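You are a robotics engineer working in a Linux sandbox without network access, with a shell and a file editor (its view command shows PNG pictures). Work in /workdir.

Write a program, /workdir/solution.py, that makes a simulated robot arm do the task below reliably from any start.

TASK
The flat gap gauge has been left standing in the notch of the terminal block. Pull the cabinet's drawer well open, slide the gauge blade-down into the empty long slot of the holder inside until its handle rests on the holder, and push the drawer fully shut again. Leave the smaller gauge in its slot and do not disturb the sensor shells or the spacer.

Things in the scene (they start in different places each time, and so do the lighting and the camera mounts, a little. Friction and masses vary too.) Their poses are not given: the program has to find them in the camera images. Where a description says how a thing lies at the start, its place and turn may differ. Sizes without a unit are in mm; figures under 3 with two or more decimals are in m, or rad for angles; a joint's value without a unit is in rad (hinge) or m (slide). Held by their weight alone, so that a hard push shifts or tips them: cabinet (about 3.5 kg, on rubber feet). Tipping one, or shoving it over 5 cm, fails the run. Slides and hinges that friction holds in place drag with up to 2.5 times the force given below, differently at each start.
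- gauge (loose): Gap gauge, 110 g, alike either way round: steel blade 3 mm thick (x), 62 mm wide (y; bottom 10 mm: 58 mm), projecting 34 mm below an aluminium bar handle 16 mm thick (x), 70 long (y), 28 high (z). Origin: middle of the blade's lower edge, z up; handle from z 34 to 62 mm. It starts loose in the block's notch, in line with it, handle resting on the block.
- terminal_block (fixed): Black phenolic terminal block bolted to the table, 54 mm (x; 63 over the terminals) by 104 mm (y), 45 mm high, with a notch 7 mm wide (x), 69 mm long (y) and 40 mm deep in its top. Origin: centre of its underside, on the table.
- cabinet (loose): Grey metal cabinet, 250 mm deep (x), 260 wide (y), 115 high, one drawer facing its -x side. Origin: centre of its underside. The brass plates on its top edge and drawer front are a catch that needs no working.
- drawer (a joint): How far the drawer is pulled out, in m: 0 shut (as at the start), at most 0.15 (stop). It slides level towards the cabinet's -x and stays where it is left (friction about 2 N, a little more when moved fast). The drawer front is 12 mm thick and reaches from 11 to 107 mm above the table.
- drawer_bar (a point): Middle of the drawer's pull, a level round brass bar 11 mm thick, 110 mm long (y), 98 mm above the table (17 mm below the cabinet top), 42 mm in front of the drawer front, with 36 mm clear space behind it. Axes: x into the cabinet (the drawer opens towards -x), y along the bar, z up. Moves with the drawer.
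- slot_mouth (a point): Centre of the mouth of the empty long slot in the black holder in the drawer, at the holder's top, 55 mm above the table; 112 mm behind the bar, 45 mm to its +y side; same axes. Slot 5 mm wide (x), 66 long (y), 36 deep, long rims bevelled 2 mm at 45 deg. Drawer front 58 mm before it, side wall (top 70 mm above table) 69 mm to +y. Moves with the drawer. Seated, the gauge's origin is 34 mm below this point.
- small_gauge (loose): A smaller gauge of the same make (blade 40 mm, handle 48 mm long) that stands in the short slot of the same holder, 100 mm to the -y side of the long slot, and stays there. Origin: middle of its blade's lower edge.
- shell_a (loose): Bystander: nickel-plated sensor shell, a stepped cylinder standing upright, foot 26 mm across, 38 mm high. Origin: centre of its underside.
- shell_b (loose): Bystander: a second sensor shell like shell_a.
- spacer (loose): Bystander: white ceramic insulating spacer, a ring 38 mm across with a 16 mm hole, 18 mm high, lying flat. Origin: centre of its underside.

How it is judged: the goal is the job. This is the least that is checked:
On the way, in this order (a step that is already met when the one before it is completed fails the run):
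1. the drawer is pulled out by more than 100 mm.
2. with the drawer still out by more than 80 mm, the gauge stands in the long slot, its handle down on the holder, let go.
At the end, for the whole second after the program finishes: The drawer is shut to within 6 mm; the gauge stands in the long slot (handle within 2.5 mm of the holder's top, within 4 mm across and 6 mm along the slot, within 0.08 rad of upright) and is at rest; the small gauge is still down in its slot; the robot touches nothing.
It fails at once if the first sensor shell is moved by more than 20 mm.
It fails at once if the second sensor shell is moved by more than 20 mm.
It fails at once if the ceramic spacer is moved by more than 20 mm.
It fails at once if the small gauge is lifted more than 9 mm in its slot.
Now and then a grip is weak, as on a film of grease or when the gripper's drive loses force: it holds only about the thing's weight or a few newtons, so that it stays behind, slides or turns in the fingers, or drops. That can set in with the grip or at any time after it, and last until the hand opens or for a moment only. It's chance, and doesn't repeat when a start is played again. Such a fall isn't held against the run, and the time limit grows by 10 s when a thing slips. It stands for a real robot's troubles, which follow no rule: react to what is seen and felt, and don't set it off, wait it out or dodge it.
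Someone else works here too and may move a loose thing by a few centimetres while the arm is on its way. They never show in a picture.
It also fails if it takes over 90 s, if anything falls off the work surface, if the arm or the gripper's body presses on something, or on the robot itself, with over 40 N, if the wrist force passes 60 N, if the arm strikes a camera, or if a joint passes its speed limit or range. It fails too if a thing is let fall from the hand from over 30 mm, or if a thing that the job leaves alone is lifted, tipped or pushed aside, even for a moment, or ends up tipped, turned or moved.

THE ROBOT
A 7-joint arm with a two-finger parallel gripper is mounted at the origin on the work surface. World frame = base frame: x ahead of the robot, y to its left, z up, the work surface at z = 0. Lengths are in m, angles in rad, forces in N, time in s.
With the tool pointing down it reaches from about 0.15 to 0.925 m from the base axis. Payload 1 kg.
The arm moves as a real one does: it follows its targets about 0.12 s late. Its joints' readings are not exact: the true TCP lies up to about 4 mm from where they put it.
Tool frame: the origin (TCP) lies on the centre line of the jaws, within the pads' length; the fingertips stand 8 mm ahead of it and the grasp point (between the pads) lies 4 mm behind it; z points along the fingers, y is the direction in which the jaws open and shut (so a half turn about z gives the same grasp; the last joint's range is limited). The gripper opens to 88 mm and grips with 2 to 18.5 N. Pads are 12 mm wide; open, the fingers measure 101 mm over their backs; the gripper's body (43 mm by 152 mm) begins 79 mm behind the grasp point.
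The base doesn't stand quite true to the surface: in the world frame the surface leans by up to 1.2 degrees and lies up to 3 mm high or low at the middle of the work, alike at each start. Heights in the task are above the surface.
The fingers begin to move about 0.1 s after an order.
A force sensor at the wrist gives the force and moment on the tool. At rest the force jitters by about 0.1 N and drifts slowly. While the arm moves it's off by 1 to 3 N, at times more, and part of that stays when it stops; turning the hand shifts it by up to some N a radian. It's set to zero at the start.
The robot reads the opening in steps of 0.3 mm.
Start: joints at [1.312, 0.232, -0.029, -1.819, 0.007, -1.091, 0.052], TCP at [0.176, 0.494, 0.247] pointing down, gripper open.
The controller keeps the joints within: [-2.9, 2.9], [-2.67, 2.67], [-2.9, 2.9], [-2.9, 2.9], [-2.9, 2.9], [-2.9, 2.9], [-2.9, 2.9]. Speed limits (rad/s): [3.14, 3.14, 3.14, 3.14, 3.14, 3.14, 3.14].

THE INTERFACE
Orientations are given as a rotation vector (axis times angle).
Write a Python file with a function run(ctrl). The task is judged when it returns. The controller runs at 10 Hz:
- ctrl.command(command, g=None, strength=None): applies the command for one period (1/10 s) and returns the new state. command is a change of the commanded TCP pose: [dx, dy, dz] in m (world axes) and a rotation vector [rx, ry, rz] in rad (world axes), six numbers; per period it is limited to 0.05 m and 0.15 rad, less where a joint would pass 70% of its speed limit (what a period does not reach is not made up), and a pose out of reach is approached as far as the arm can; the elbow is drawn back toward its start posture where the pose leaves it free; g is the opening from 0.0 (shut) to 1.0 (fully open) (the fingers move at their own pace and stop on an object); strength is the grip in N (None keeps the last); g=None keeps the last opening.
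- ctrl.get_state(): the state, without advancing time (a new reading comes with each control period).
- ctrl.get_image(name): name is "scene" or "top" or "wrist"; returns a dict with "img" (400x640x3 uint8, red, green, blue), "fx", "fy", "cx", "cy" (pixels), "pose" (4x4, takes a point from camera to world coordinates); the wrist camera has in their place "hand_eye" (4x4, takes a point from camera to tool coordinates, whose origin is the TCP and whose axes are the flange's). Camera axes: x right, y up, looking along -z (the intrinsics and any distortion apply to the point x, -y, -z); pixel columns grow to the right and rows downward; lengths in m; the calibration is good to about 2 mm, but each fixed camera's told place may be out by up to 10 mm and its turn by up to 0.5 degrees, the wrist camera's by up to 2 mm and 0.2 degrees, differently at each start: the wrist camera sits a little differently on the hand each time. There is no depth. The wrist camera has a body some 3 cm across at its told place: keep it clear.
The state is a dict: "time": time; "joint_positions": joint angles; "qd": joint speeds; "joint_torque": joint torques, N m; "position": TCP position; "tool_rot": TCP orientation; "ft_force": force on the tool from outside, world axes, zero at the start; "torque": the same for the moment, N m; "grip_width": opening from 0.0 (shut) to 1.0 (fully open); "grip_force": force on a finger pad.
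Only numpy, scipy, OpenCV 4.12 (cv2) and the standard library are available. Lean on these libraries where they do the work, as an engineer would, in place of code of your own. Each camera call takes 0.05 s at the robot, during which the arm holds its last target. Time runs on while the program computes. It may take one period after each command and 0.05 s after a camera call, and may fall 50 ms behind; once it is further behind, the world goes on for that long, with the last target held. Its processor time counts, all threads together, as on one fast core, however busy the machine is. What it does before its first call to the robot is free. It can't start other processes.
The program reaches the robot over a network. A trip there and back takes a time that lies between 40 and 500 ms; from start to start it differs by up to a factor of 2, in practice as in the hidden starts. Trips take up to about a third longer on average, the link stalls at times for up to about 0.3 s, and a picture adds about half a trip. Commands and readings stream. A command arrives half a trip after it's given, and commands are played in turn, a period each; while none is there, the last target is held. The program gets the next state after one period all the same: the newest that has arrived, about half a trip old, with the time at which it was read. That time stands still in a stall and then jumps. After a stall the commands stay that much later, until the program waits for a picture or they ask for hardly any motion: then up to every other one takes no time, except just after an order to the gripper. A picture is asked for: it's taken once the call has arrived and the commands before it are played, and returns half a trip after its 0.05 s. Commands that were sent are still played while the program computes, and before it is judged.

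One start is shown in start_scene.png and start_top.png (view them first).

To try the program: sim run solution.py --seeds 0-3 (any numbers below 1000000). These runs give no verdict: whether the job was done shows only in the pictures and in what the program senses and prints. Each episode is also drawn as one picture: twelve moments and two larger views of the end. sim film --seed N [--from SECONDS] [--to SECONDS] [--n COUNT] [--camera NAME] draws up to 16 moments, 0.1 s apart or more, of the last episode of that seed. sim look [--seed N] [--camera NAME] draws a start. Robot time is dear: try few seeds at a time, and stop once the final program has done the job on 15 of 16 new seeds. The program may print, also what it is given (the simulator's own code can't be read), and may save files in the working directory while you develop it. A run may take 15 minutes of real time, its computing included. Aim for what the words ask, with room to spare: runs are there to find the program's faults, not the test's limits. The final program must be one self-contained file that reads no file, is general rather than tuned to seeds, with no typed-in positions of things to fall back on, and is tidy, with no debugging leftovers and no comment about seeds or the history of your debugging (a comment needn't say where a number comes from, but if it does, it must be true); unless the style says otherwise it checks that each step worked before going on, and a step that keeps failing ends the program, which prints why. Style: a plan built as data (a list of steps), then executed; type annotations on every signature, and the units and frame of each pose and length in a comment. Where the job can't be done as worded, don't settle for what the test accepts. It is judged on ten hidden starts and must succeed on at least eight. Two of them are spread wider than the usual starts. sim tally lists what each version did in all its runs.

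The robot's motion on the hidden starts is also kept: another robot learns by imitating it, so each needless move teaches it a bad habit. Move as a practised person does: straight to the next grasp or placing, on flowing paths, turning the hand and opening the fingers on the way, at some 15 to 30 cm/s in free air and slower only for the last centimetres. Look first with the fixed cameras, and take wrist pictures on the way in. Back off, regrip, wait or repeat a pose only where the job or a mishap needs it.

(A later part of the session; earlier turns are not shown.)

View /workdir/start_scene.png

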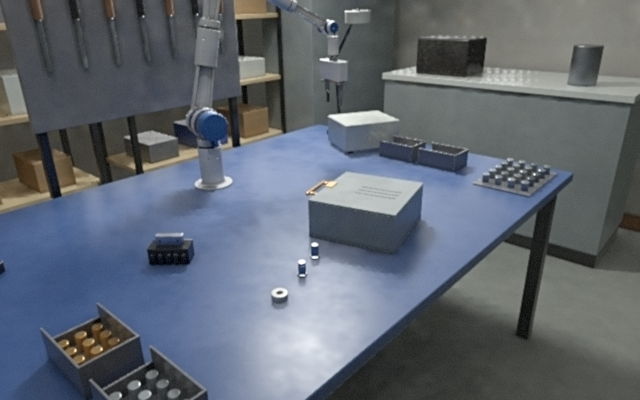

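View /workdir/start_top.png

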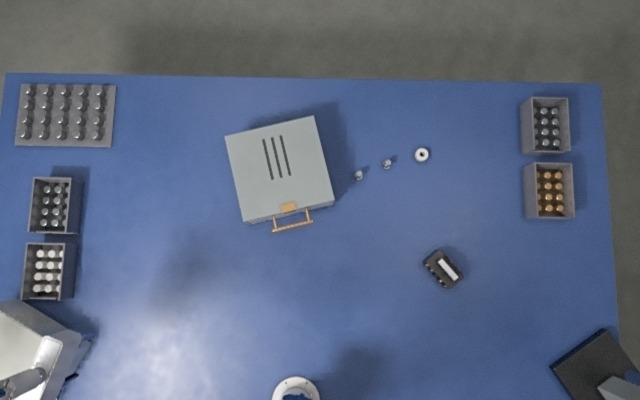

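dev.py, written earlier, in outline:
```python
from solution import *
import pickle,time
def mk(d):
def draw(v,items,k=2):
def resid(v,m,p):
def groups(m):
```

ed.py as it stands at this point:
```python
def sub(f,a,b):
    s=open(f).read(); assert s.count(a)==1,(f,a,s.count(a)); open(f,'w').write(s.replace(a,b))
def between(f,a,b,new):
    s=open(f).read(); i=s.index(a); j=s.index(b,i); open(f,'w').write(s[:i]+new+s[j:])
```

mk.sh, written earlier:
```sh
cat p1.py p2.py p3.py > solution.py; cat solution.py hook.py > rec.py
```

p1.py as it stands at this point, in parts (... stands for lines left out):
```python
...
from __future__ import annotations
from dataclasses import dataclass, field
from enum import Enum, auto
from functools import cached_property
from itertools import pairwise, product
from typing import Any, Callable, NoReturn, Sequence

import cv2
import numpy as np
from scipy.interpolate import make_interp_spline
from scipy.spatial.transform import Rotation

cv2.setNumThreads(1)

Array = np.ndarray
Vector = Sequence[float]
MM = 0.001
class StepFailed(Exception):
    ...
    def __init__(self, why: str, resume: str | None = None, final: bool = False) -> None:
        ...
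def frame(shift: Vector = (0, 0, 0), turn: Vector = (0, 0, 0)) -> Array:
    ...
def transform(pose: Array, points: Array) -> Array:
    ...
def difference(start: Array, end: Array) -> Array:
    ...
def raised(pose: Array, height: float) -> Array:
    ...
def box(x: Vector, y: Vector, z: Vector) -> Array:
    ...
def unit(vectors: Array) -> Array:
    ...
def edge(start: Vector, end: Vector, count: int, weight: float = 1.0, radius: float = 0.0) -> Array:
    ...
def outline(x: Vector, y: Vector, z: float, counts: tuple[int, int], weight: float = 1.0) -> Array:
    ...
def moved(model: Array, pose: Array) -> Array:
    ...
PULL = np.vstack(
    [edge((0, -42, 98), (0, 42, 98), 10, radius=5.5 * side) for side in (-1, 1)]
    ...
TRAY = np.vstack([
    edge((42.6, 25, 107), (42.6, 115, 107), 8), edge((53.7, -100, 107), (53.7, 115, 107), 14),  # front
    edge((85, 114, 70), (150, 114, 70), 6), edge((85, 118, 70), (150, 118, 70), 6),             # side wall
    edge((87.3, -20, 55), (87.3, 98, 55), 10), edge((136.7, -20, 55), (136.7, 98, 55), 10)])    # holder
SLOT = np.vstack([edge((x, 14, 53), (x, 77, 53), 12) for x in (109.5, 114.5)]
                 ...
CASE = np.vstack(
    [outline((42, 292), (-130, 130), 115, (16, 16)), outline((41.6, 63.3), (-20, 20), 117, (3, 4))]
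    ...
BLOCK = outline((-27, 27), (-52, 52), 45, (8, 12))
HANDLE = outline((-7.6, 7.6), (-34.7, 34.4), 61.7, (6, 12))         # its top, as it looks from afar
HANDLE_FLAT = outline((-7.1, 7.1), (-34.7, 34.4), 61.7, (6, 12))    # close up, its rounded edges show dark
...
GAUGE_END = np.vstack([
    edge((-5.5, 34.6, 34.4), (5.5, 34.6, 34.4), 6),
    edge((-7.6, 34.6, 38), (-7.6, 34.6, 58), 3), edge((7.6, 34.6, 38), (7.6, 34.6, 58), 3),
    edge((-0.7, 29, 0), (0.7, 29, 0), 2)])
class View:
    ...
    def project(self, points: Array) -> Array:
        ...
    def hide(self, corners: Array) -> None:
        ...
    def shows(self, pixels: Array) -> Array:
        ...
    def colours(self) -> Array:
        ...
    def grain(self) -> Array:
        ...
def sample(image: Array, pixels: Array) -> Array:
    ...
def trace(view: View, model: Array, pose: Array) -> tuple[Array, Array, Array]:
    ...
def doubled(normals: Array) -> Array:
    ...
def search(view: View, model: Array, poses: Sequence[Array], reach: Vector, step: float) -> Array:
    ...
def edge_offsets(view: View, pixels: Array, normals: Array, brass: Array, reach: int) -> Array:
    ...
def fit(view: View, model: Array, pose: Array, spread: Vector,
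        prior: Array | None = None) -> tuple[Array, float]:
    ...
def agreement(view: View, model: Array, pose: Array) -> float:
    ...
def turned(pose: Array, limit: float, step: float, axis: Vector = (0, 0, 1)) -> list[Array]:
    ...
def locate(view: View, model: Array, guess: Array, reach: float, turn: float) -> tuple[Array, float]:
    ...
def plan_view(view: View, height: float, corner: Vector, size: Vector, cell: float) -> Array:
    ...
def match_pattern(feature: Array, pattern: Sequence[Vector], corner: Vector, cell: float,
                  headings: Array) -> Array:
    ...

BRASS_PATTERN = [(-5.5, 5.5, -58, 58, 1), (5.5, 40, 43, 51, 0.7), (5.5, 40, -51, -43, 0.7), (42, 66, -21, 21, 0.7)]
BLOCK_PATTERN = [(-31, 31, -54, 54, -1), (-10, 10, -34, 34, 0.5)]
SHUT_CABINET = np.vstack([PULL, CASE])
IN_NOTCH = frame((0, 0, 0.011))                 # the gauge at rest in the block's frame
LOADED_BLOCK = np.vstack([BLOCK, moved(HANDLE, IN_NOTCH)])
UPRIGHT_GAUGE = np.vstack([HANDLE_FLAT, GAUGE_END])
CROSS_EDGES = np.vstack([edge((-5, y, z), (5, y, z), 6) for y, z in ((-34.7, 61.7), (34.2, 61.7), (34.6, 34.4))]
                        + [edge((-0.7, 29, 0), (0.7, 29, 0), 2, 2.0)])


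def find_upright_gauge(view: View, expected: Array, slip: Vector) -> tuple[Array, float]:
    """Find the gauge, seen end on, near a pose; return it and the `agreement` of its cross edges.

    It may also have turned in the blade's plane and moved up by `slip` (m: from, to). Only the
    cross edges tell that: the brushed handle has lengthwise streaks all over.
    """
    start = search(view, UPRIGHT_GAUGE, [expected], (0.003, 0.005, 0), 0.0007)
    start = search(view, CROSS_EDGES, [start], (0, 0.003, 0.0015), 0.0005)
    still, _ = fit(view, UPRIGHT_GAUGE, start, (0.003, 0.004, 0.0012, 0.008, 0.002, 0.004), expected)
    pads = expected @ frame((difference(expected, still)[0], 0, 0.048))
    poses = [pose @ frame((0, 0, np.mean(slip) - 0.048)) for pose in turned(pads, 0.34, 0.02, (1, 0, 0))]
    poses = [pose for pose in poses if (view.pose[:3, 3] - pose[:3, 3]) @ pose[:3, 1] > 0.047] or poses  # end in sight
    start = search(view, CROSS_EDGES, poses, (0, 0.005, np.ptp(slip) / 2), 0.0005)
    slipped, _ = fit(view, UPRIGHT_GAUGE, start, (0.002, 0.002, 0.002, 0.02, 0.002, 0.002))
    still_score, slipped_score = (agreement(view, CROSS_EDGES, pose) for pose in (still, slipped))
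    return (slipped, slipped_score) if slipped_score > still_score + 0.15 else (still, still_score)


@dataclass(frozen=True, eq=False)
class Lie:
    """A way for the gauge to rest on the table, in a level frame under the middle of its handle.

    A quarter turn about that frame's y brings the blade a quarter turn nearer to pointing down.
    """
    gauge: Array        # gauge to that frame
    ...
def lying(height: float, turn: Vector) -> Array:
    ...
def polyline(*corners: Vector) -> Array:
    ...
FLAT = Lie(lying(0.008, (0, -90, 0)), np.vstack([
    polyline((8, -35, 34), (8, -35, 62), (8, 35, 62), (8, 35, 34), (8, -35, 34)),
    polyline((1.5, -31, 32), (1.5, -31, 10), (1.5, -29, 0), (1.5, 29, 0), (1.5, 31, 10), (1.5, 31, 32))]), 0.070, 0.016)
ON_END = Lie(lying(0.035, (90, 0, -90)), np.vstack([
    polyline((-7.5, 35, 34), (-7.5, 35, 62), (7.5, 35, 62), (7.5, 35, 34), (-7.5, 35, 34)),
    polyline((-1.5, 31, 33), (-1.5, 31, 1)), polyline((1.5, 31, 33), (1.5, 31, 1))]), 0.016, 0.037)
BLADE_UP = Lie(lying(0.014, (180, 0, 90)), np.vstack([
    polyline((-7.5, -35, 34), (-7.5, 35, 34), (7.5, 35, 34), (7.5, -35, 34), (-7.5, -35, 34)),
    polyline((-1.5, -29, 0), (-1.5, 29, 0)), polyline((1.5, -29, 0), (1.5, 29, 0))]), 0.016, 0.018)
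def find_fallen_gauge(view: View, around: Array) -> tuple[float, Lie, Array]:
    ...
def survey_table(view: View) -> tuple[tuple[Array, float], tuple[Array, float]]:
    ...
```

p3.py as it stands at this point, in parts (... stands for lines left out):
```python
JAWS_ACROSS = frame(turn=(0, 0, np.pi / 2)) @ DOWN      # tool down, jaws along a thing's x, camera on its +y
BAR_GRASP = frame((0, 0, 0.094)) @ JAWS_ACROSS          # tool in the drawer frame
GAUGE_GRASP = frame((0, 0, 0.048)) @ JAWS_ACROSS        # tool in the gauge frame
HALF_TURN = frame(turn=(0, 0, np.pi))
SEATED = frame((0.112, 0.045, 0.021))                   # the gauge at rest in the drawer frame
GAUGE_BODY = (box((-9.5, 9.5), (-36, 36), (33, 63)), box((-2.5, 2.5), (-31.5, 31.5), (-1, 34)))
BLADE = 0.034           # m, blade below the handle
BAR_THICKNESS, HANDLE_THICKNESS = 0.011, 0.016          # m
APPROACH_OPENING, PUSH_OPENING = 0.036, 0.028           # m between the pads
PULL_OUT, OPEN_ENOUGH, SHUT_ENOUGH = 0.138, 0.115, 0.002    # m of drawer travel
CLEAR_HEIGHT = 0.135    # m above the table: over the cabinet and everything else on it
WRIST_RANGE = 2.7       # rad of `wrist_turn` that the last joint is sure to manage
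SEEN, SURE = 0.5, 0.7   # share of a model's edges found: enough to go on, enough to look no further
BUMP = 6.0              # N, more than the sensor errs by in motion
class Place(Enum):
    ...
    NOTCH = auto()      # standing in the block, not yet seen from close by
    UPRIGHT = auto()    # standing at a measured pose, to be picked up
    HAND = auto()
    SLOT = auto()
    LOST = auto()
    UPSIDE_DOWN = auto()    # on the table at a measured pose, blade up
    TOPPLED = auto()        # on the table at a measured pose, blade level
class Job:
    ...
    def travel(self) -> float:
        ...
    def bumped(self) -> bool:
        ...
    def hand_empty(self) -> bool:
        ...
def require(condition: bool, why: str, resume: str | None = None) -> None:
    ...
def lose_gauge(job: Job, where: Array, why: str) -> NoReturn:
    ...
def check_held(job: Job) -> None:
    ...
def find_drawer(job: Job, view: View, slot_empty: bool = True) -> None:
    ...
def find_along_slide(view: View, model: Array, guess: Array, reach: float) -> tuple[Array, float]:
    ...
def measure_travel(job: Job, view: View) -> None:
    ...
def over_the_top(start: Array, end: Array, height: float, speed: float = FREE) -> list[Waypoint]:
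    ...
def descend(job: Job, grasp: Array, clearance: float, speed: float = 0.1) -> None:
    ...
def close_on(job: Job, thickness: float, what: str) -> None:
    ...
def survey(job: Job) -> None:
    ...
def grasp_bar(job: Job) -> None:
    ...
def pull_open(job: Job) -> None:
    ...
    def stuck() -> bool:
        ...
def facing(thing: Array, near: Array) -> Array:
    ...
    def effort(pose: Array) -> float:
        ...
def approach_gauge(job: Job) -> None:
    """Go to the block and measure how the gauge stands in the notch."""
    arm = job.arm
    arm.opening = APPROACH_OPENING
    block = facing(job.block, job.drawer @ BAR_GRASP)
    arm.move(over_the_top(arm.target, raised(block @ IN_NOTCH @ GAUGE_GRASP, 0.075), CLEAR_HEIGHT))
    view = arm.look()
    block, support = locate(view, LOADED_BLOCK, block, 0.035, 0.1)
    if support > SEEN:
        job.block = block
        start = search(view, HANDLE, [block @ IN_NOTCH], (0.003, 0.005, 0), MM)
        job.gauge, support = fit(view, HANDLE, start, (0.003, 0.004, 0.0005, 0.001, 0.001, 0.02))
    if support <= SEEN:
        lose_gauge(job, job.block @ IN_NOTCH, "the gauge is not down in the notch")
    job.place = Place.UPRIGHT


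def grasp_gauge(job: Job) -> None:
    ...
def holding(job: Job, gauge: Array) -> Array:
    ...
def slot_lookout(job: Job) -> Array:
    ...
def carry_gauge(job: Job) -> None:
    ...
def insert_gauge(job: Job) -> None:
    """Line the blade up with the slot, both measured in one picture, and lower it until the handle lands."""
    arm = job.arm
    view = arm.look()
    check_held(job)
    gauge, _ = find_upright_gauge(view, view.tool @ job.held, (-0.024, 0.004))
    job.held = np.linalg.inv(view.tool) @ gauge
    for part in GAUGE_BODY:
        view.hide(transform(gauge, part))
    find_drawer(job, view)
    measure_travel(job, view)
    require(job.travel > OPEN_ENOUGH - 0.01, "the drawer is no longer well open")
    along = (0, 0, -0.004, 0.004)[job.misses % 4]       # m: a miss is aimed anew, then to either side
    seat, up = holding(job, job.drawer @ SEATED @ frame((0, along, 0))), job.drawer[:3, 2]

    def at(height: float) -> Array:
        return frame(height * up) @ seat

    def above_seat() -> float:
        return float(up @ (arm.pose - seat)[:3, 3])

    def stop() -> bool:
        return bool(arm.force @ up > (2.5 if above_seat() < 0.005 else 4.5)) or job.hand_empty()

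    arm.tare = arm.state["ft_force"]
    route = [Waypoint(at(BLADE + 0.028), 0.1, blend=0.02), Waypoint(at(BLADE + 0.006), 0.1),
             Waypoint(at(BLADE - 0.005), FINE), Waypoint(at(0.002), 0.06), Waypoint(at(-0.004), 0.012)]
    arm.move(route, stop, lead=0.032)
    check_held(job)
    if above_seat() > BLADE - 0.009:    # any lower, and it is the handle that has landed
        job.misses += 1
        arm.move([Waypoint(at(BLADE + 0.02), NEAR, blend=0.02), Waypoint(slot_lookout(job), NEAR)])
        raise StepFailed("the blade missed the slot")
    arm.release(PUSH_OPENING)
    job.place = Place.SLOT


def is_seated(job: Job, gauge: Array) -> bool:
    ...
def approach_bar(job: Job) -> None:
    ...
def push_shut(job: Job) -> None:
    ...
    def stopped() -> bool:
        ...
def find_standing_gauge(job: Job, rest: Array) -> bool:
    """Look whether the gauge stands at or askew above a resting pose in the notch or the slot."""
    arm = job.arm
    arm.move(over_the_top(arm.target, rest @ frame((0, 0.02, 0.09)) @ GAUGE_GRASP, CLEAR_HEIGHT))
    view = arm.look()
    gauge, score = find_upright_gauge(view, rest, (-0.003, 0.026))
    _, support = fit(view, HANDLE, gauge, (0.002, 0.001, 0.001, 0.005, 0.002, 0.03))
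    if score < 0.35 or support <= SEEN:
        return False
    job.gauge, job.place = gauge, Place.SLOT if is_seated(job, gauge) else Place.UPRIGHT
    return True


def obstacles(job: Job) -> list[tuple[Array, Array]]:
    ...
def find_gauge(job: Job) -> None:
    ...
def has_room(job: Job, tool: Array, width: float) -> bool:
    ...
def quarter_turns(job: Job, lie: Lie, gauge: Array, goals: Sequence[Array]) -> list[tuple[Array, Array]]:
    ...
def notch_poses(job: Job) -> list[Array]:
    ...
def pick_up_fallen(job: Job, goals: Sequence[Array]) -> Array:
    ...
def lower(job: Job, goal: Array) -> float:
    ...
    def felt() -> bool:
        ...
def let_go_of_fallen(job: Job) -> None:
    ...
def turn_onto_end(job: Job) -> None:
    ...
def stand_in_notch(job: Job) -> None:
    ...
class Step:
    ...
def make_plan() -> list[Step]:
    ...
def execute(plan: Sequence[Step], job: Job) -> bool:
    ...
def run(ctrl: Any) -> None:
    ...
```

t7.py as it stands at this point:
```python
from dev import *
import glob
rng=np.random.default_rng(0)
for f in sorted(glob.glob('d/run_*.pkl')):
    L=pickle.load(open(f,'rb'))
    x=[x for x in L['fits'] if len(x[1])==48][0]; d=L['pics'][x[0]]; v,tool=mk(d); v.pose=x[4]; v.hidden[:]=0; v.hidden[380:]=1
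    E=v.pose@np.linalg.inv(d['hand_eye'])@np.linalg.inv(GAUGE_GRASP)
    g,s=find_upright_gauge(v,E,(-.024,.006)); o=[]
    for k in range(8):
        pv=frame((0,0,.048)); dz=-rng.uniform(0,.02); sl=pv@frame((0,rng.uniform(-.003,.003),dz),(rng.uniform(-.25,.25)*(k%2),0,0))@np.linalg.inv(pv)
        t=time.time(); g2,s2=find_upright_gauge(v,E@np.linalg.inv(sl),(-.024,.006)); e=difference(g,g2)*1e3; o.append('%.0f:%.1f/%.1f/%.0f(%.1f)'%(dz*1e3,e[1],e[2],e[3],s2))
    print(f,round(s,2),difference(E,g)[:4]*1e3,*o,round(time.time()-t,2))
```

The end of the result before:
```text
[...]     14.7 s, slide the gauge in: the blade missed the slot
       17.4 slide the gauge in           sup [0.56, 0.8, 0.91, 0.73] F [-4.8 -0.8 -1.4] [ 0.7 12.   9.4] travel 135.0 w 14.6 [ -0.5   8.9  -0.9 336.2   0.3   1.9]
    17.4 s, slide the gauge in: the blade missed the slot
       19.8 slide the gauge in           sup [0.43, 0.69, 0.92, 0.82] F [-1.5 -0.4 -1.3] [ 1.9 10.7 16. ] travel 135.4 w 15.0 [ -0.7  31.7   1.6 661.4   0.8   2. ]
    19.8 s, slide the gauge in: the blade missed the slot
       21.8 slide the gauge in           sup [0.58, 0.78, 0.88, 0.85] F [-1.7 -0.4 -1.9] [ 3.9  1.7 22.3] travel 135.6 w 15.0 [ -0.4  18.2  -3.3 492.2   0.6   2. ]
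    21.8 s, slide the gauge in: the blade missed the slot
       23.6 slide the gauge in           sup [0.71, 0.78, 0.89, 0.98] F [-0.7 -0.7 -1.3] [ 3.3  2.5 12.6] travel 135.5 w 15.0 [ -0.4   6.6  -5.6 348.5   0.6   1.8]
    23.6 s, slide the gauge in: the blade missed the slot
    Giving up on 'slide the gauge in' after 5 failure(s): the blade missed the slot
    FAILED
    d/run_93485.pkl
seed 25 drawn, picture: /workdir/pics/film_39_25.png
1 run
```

```bash
cd /workdir; cat > t9.py <<'E'
from dev import *
import sys
rows=[]
for n in sys.argv[1:]:
    L=pickle.load(open(f'd/run_{n}.pkl','rb')); ims=[]
    xs=[x for x in L['fits'] if len(x[1])==len(UPRIGHT_GAUGE)]
    for a,b in zip(xs[::2],xs[1::2]):
        d=L['pics'][a[0]]; v,tool=mk(d); v.pose=a[4]; v.hidden[:]=0; E=v.pose@np.linalg.inv(d['hand_eye'])@np.linalg.inv(GAUGE_GRASP)
        print(n,a[0],[(difference(E,x[2])[:4]*1e3,round(agreement(v,CROSS_EDGES,x[2]),2)) for x in (a,b)])
        ims.append(draw(v,[(b[1],b[2])],3)[330:1200,790:1050])
    rows.append(np.hstack((ims+[ims[0]*0]*9)[:9]))
cv2.imwrite('d/a.png',np.vstack(rows))
E
python3 t9.py 68646 93485
```

View /workdir/d/a.png

```text
68646 3 [(array([ 1.57,  3.47,  0.26, -0.78]), 0.31), (array([ 1.77,  8.96,  3.64, 97.68]), 0.63)]
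68646 4 [(array([  1.67,   8.98,   2.25, 106.34]), 0.61), (array([  1.41,  -2.46,  -3.74, -27.89]), 0.64)]
68646 5 [(array([  1.72,   9.64,   3.19, 109.17]), 0.75), (array([  1.64,   7.71, -10.07, 151.13]), 0.79)]
68646 6 [(array([  2.34,  12.64,   2.8 , 108.4 ]), 0.38), (array([  1.59,  -4.75,  -6.68, -94.36]), 0.83)]
68646 7 [(array([  1.3 ,  -8.27,  -6.72, -92.19]), 0.21), (array([   0.87,   -6.98,  -12.78, -144.64]), 0.55)]
68646 9 [(array([ -0.16, -19.48, -90.31,   0.52]), -0.17), (array([ -0.26, -20.91, -84.82,  79.19]), 0.47)]
68646 10 [(array([-0.  , -0.65, -1.27,  5.96]), 0.27), (array([ 0.1 ,  4.85,  2.92, 61.74]), 0.31)]
68646 12 [(array([  0.39, -22.63, -89.36,  -4.03]), -0.14), (array([ -0.02, -10.38, -61.79, 325.85]), 0.38)]
68646 13 [(array([ 1.55,  2.08, -0.71, -0.12]), 0.05), (array([  1.66,  12.82,   6.05, 241.09]), 0.76)]
93485 3 [(array([-0.19, -0.23,  0.16,  5.5 ]), 0.69), (array([-0.17,  0.22,  0.34, 14.73]), 0.7)]
93485 4 [(array([-0.45,  3.75, -1.54, 16.06]), 0.28), (array([ -0.52,   8.94,  -0.86, 336.22]), 0.72)]
93485 5 [(array([ -0.64,   9.77,   0.17, 339.92]), 0.15), (array([ -0.69,  31.72,   1.64, 661.43]), 0.45)]
93485 6 [(array([ -0.34,  34.84,   4.26, 663.72]), 0.25), (array([ -0.35,  18.24,  -3.27, 492.21]), 0.57)]
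93485 7 [(array([ -0.43,  14.41,  -5.25, 492.68]), 0.38), (array([ -0.39,   6.57,  -5.64, 348.52]), 0.7)]
```

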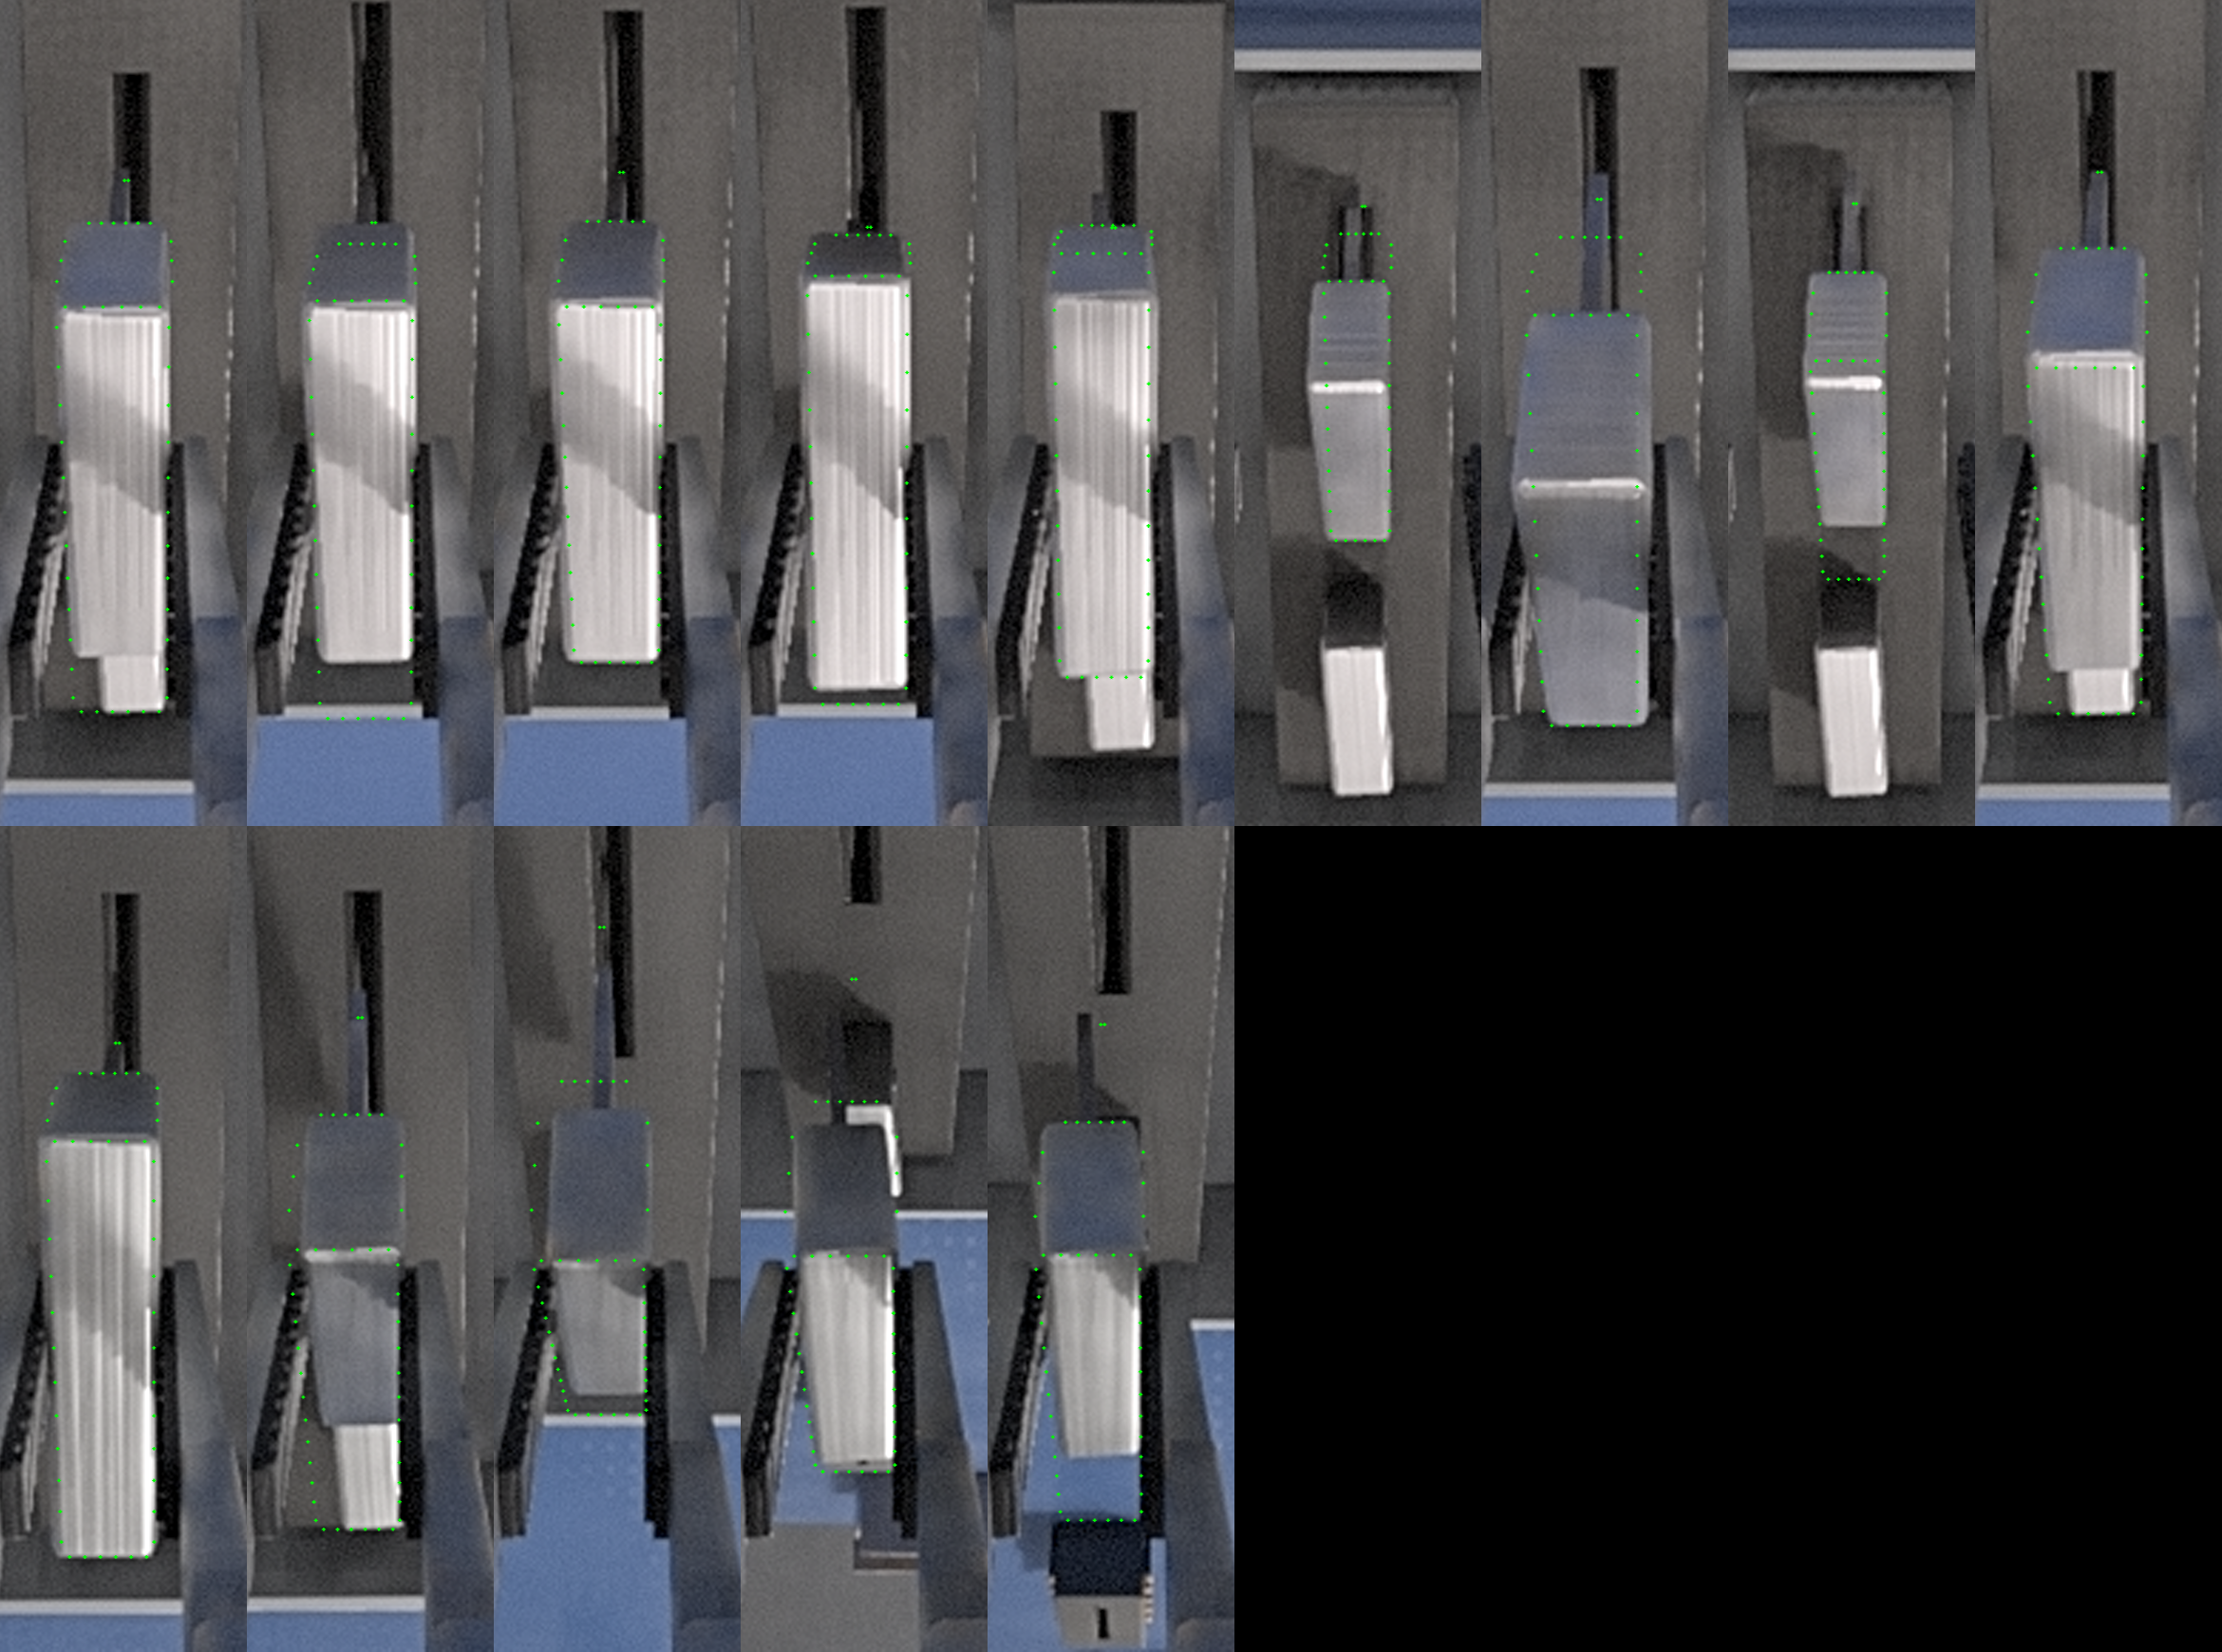

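```bash
cd /workdir; python3 - <<'E'
from ed import *
between('p1.py','CROSS_EDGES = ','\n\n\ndef find_up','')
between('p1.py','def find_upright_gauge','@dataclass(frozen=True, eq','''def cross_edges(view: View, gauge: Array, lanes: Array, height: float, along: Array) -> Array:
    """Strength (0 to 1) of edges that cross all lanes of a level strip, at each place `along` it.

    In the gauge frame (m): `lanes` holds a row of x per lane, `height` is z, `along` is y.
    """
    points = np.stack(np.broadcast_arrays(lanes.reshape(-1, 1), along, height), axis=-1)
    strips = sample(view.colours, view.project(transform(gauge, points))).reshape(*lanes.shape, -1, 3)
    slope = np.linalg.norm(np.gradient(strips.mean(axis=1), along / MM, axis=1), axis=2).min(axis=0)
    return slope / (slope + 0.6)


def find_upright_gauge(view: View, expected: Array, rise: Vector, drift: float) -> Array:
    """The pose of the gauge, seen end on, that is at or near an expected one.

    It may have turned in the blade's plane, moved up by `rise` (m: from, to) and moved along by
    about `drift` (m). The handle's three cross edges and the blade's corner tell how: its sides do
    not, for the brushed metal has lengthwise streaks all over.
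    """
    start = search(view, UPRIGHT_GAUGE, [expected], (0.003, 0.005, 0), 0.0007)
    still, _ = fit(view, UPRIGHT_GAUGE, start, (0.003, 0.004, 0.002, 0.008, 0.002, 0.004), expected)
    plane = expected @ frame((difference(expected, still)[0], 0, 0))

    # Points of the blade's plane are complex numbers y + iz (m) in the frame `plane`.
    middle, eye = 0.048j, complex(*transform(np.linalg.inv(plane), view.pose[:3, 3])[1:])
    along = np.arange(-0.08, 0.09, 0.0003)
    handle = cross_edges(view, plane, np.linspace(-5.5, 5.5, 12).reshape(3, 4) * MM, middle.imag, along)
    blade = cross_edges(view, plane, np.array([[-0.5, 0, 0.5]]) * MM, 0.0, along)
    clutter = np.cumsum((handle == maximum_filter1d(handle, 9)) * np.maximum(handle - 0.35, 0))

    def merit(shift: Array, pitch: Array) -> Array:
        def place(point: complex, height: float = middle.imag) -> Array:
            ray = (point - middle) * np.exp(1j * pitch) + middle + shift - eye
            return eye.real + ray.real * (height - eye.imag) / ray.imag

        far, near, low = (place(point) for point in (-0.0347 + 0.0617j, 0.0343 + 0.0617j, 0.0346 + 0.0344j))
        end = np.interp(low, along, handle) + np.interp(place(0.029, 0.0), along, blade) / 2
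        between = np.interp(near - 0.003, along, clutter) - np.interp(far + 0.002, along, clutter)
        odds = 0.05 * (shift.real / drift) ** 2 + 0.3 * np.abs(pitch)
        return (np.interp(far, along, handle) + np.interp(near, along, handle)
                + np.where(low > near + 0.002, end, 0.3) - 2 * between - odds)

    y, z, pitch = np.meshgrid(np.linspace(-3, 3, 25) * drift, np.arange(*rise, 0.0006), np.arange(-0.6, 0.8, 0.015))
    shift = y + 1j * z
    scores = merit(shift, pitch)
    best = np.unravel_index(scores.argmax(), scores.shape)
    offset = difference(plane @ frame((0, 0, middle.imag)), still @ frame((0, 0, middle.imag)))
    as_still = (np.abs(shift - complex(*offset[1:3])) < 0.0015) & (np.abs(pitch - offset[3]) < 0.025)
    print('M',scores[as_still].max(initial=-9),scores[best],shift[best]*1e3,pitch[best])
    if scores[best] < scores[as_still].max(initial=-np.inf) + 0.3:
        return still
    return plane @ frame((0, y[best], z[best] + middle.imag), (pitch[best], 0, 0)) @ frame((0, 0, -middle.imag))


''')
sub('p1.py','from scipy.spatial','from scipy.ndimage import maximum_filter1d\nfrom scipy.spatial')
sub('p3.py','gauge, _ = find_upright_gauge(view, view.tool @ job.held, (-0.024, 0.004))','gauge = find_upright_gauge(view, view.tool @ np.linalg.inv(GAUGE_GRASP), (-0.026, 0.006), 0.003)')
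sub('p3.py','gauge, score = find_upright_gauge(view, rest, (-0.003, 0.026))','gauge = find_upright_gauge(view, rest, (-0.004, 0.028), 0.007)')
sub('p3.py','if score < 0.35 or support <= SEEN:','if support <= SEEN:')
E
sh mk.sh; cat > t10.py <<'E'
from dev import *
import glob,os,sys
ims=[]
for f in sorted(glob.glob('d/run_*.pkl'),key=os.path.getmtime):
    L=pickle.load(open(f,'rb')); seen=set()
    for x in L['fits']:
        if len(x[1]) not in (48,50) or x[0] in seen: continue
        seen.add(x[0]); d=L['pics'][x[0]]; v,tool=mk(d); v.pose=x[4]; v.hidden[:]=0; v.hidden[392:]=1
        E=v.pose@np.linalg.inv(d['hand_eye'])@np.linalg.inv(GAUGE_GRASP); t=time.time()
        print(f[6:-4],x[0],end=' ')
        if d['s']['grip_width']<.25: g=find_upright_gauge(v,E,(-.026,.006),.003)
        else: E=E@frame((0,-.02,-.09)); g=find_upright_gauge(v,E,(-.004,.028),.007)
        e=difference(E,g)[:4]*1e3
        if abs(e[3])>30 or abs(e[2])>3 or d['s']['grip_width']>.25:
            print('      ->',e,round(time.time()-t,3),fit(v,HANDLE,g,(.002,.001,.001,.005,.002,.03))[1]); ims.append(draw(v,[(UPRIGHT_GAUGE,g)],3)[330:1200,790:1050].copy()); cv2.putText(ims[-1],f[6:-4]+' %d'%x[0],(5,25),0,.8,(0,255,255),2)
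ims=(ims+[ims[0]*0]*20)[:20]
cv2.imwrite('d/a.png',np.vstack([np.hstack(ims[:10]),np.hstack(ims[10:])]))
E
python3 t10.py | sed -E 's/([0-9]\.[0-9]{2})[0-9]+/\1/g'
```

View /workdir/d/a.png

```text
87025 4 M 0.15 2.18 (-5.25-15.8j) -0.25
      -> [  -0.62  -17.36  -14.25 -255.  ] 0.07 0.97
71130 3 M 1.62 1.62 (-2.25-0.20j) 0.01
82480 3 M 1.73 1.83 -2.00j 5.55e-16
69854 3 M 1.30 1.61 (-7.5-18.8j) 0.79
      -> [  0.9   26.77  -4.41 795.  ] 0.06 0.75
79141 3 M 2.34 2.34 (-2.25+0.39j) 5.55e-16
72417 3 M 1.91 1.91 (-2.25-0.80j) 5.55e-16
63198 3 M 1.99 1.99 (-1.5-0.80j) 0.01
14401 3 M 2.43 2.62 (-1.5+0.39j) 0.01
25079 3 M 2.35 2.35 (-3-3.20j) 5.55e-16
11416 3 M 2.66 2.66 (-1.5-2.00j) -0.01
79925 3 M 2.38 2.38 (-0.75+1.59j) -0.01
32577 3 M 2.41 2.41 (-2.25-0.20j) 0.01
98486 3 M 1.76 1.76 (-3-0.20j) 0.01
53138 3 M 2.52 2.52 (-1.5+0.39j) -0.01
14160 3 M 2.17 2.17 (-3-2.00j) -0.01
54089 3 M 2.33 2.41 1.39j 0.04
      -> [ 2.14 -0.7   0.2   4.02] 0.04 1.0
54089 4 M 2.30 2.35 (-1.5-1.40j) 5.55e-16
84673 5 M 2.68 2.68 (1.5+5.19j) 0.01
      -> [-0.38  1.64  4.33  6.01] 0.07 0.86
97904 5 M 2.68 2.68 5.79j 0.01
      -> [ 0.93 -0.01  5.62  5.34] 0.07 0.97
21285 5 M 2.62 2.62 (-1.5-0.20j) -0.01
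9114 6 M 1.91 1.91 (1.5+2.19j) 0.01
94584 3 M -0.07 2.69 (-0.75-14.60j) 0.16
      -> [ -0.2    7.13 -13.95 165.  ] 0.06 0.88
68646 3 M 0.93 2.29 -12.80j 0.16
      -> [  1.53   7.88 -12.15 165.  ] 0.05 0.94
68646 4 M 0.61 2.69 -11.00j 0.15
      -> [  1.54   7.17 -10.46 150.  ] 0.06 0.91
68646 5 M 0.69 2.74 (0.75-9.80j) 0.15
      -> [  1.65   7.92  -9.26 150.  ] 0.05 0.91
68646 6 M 1.78 2.61 (-2.25-12.80j) -0.10
      -> [   1.97   -7.28  -12.54 -105.  ] 0.05 0.80
68646 7 M 1.03 2.09 (-0.75-11.60j) 0.03
      -> [  1.25   0.69 -11.58  30.  ] 0.05 0.83
68646 9 M -2.72 2.30 (-5.25+21.19j) 0.57
      -> [ -0.14  20.65  28.79 570.  ] 0.05 1.0
68646 10 M -0.32 1.77 (-6.75+5.19j) 0.43
      -> [  2.01  13.48   9.67 435.  ] 0.05 0.72
68646 12 M -1.71 2.31 (-1.75+22.39j) 0.61
      -> [  0.41  25.94  31.19 615.  ] 0.05 1.0
68646 13 M -0.78 2.06 (-3-9.80j) 0.24
      -> [  1.6    8.41  -8.42 240.  ] 0.05 0.91
93485 3 M 2.41 2.41 0.39j -0.01
93485 4 M -0.69 1.86 (-7.5-5.00j) 0.33
      -> [ -0.36   8.05  -2.41 330.  ] 0.05 0.80
93485 5 M -2.81 1.43 (0.75-14.60j) 0.69
      -> [ -0.47  31.3   -3.62 690.  ] 0.05 0.72
93485 6 M -1.48 1.70 (0.75-3.20j) 0.54
      -> [ -0.23  25.43   3.63 540.  ] 0.04 0.72
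93485 7 M -0.13 1.66 (-4.50-7.40j) 0.61
      -> [ -0.36  23.19   1.39 615.  ] 0.04 0.80
```

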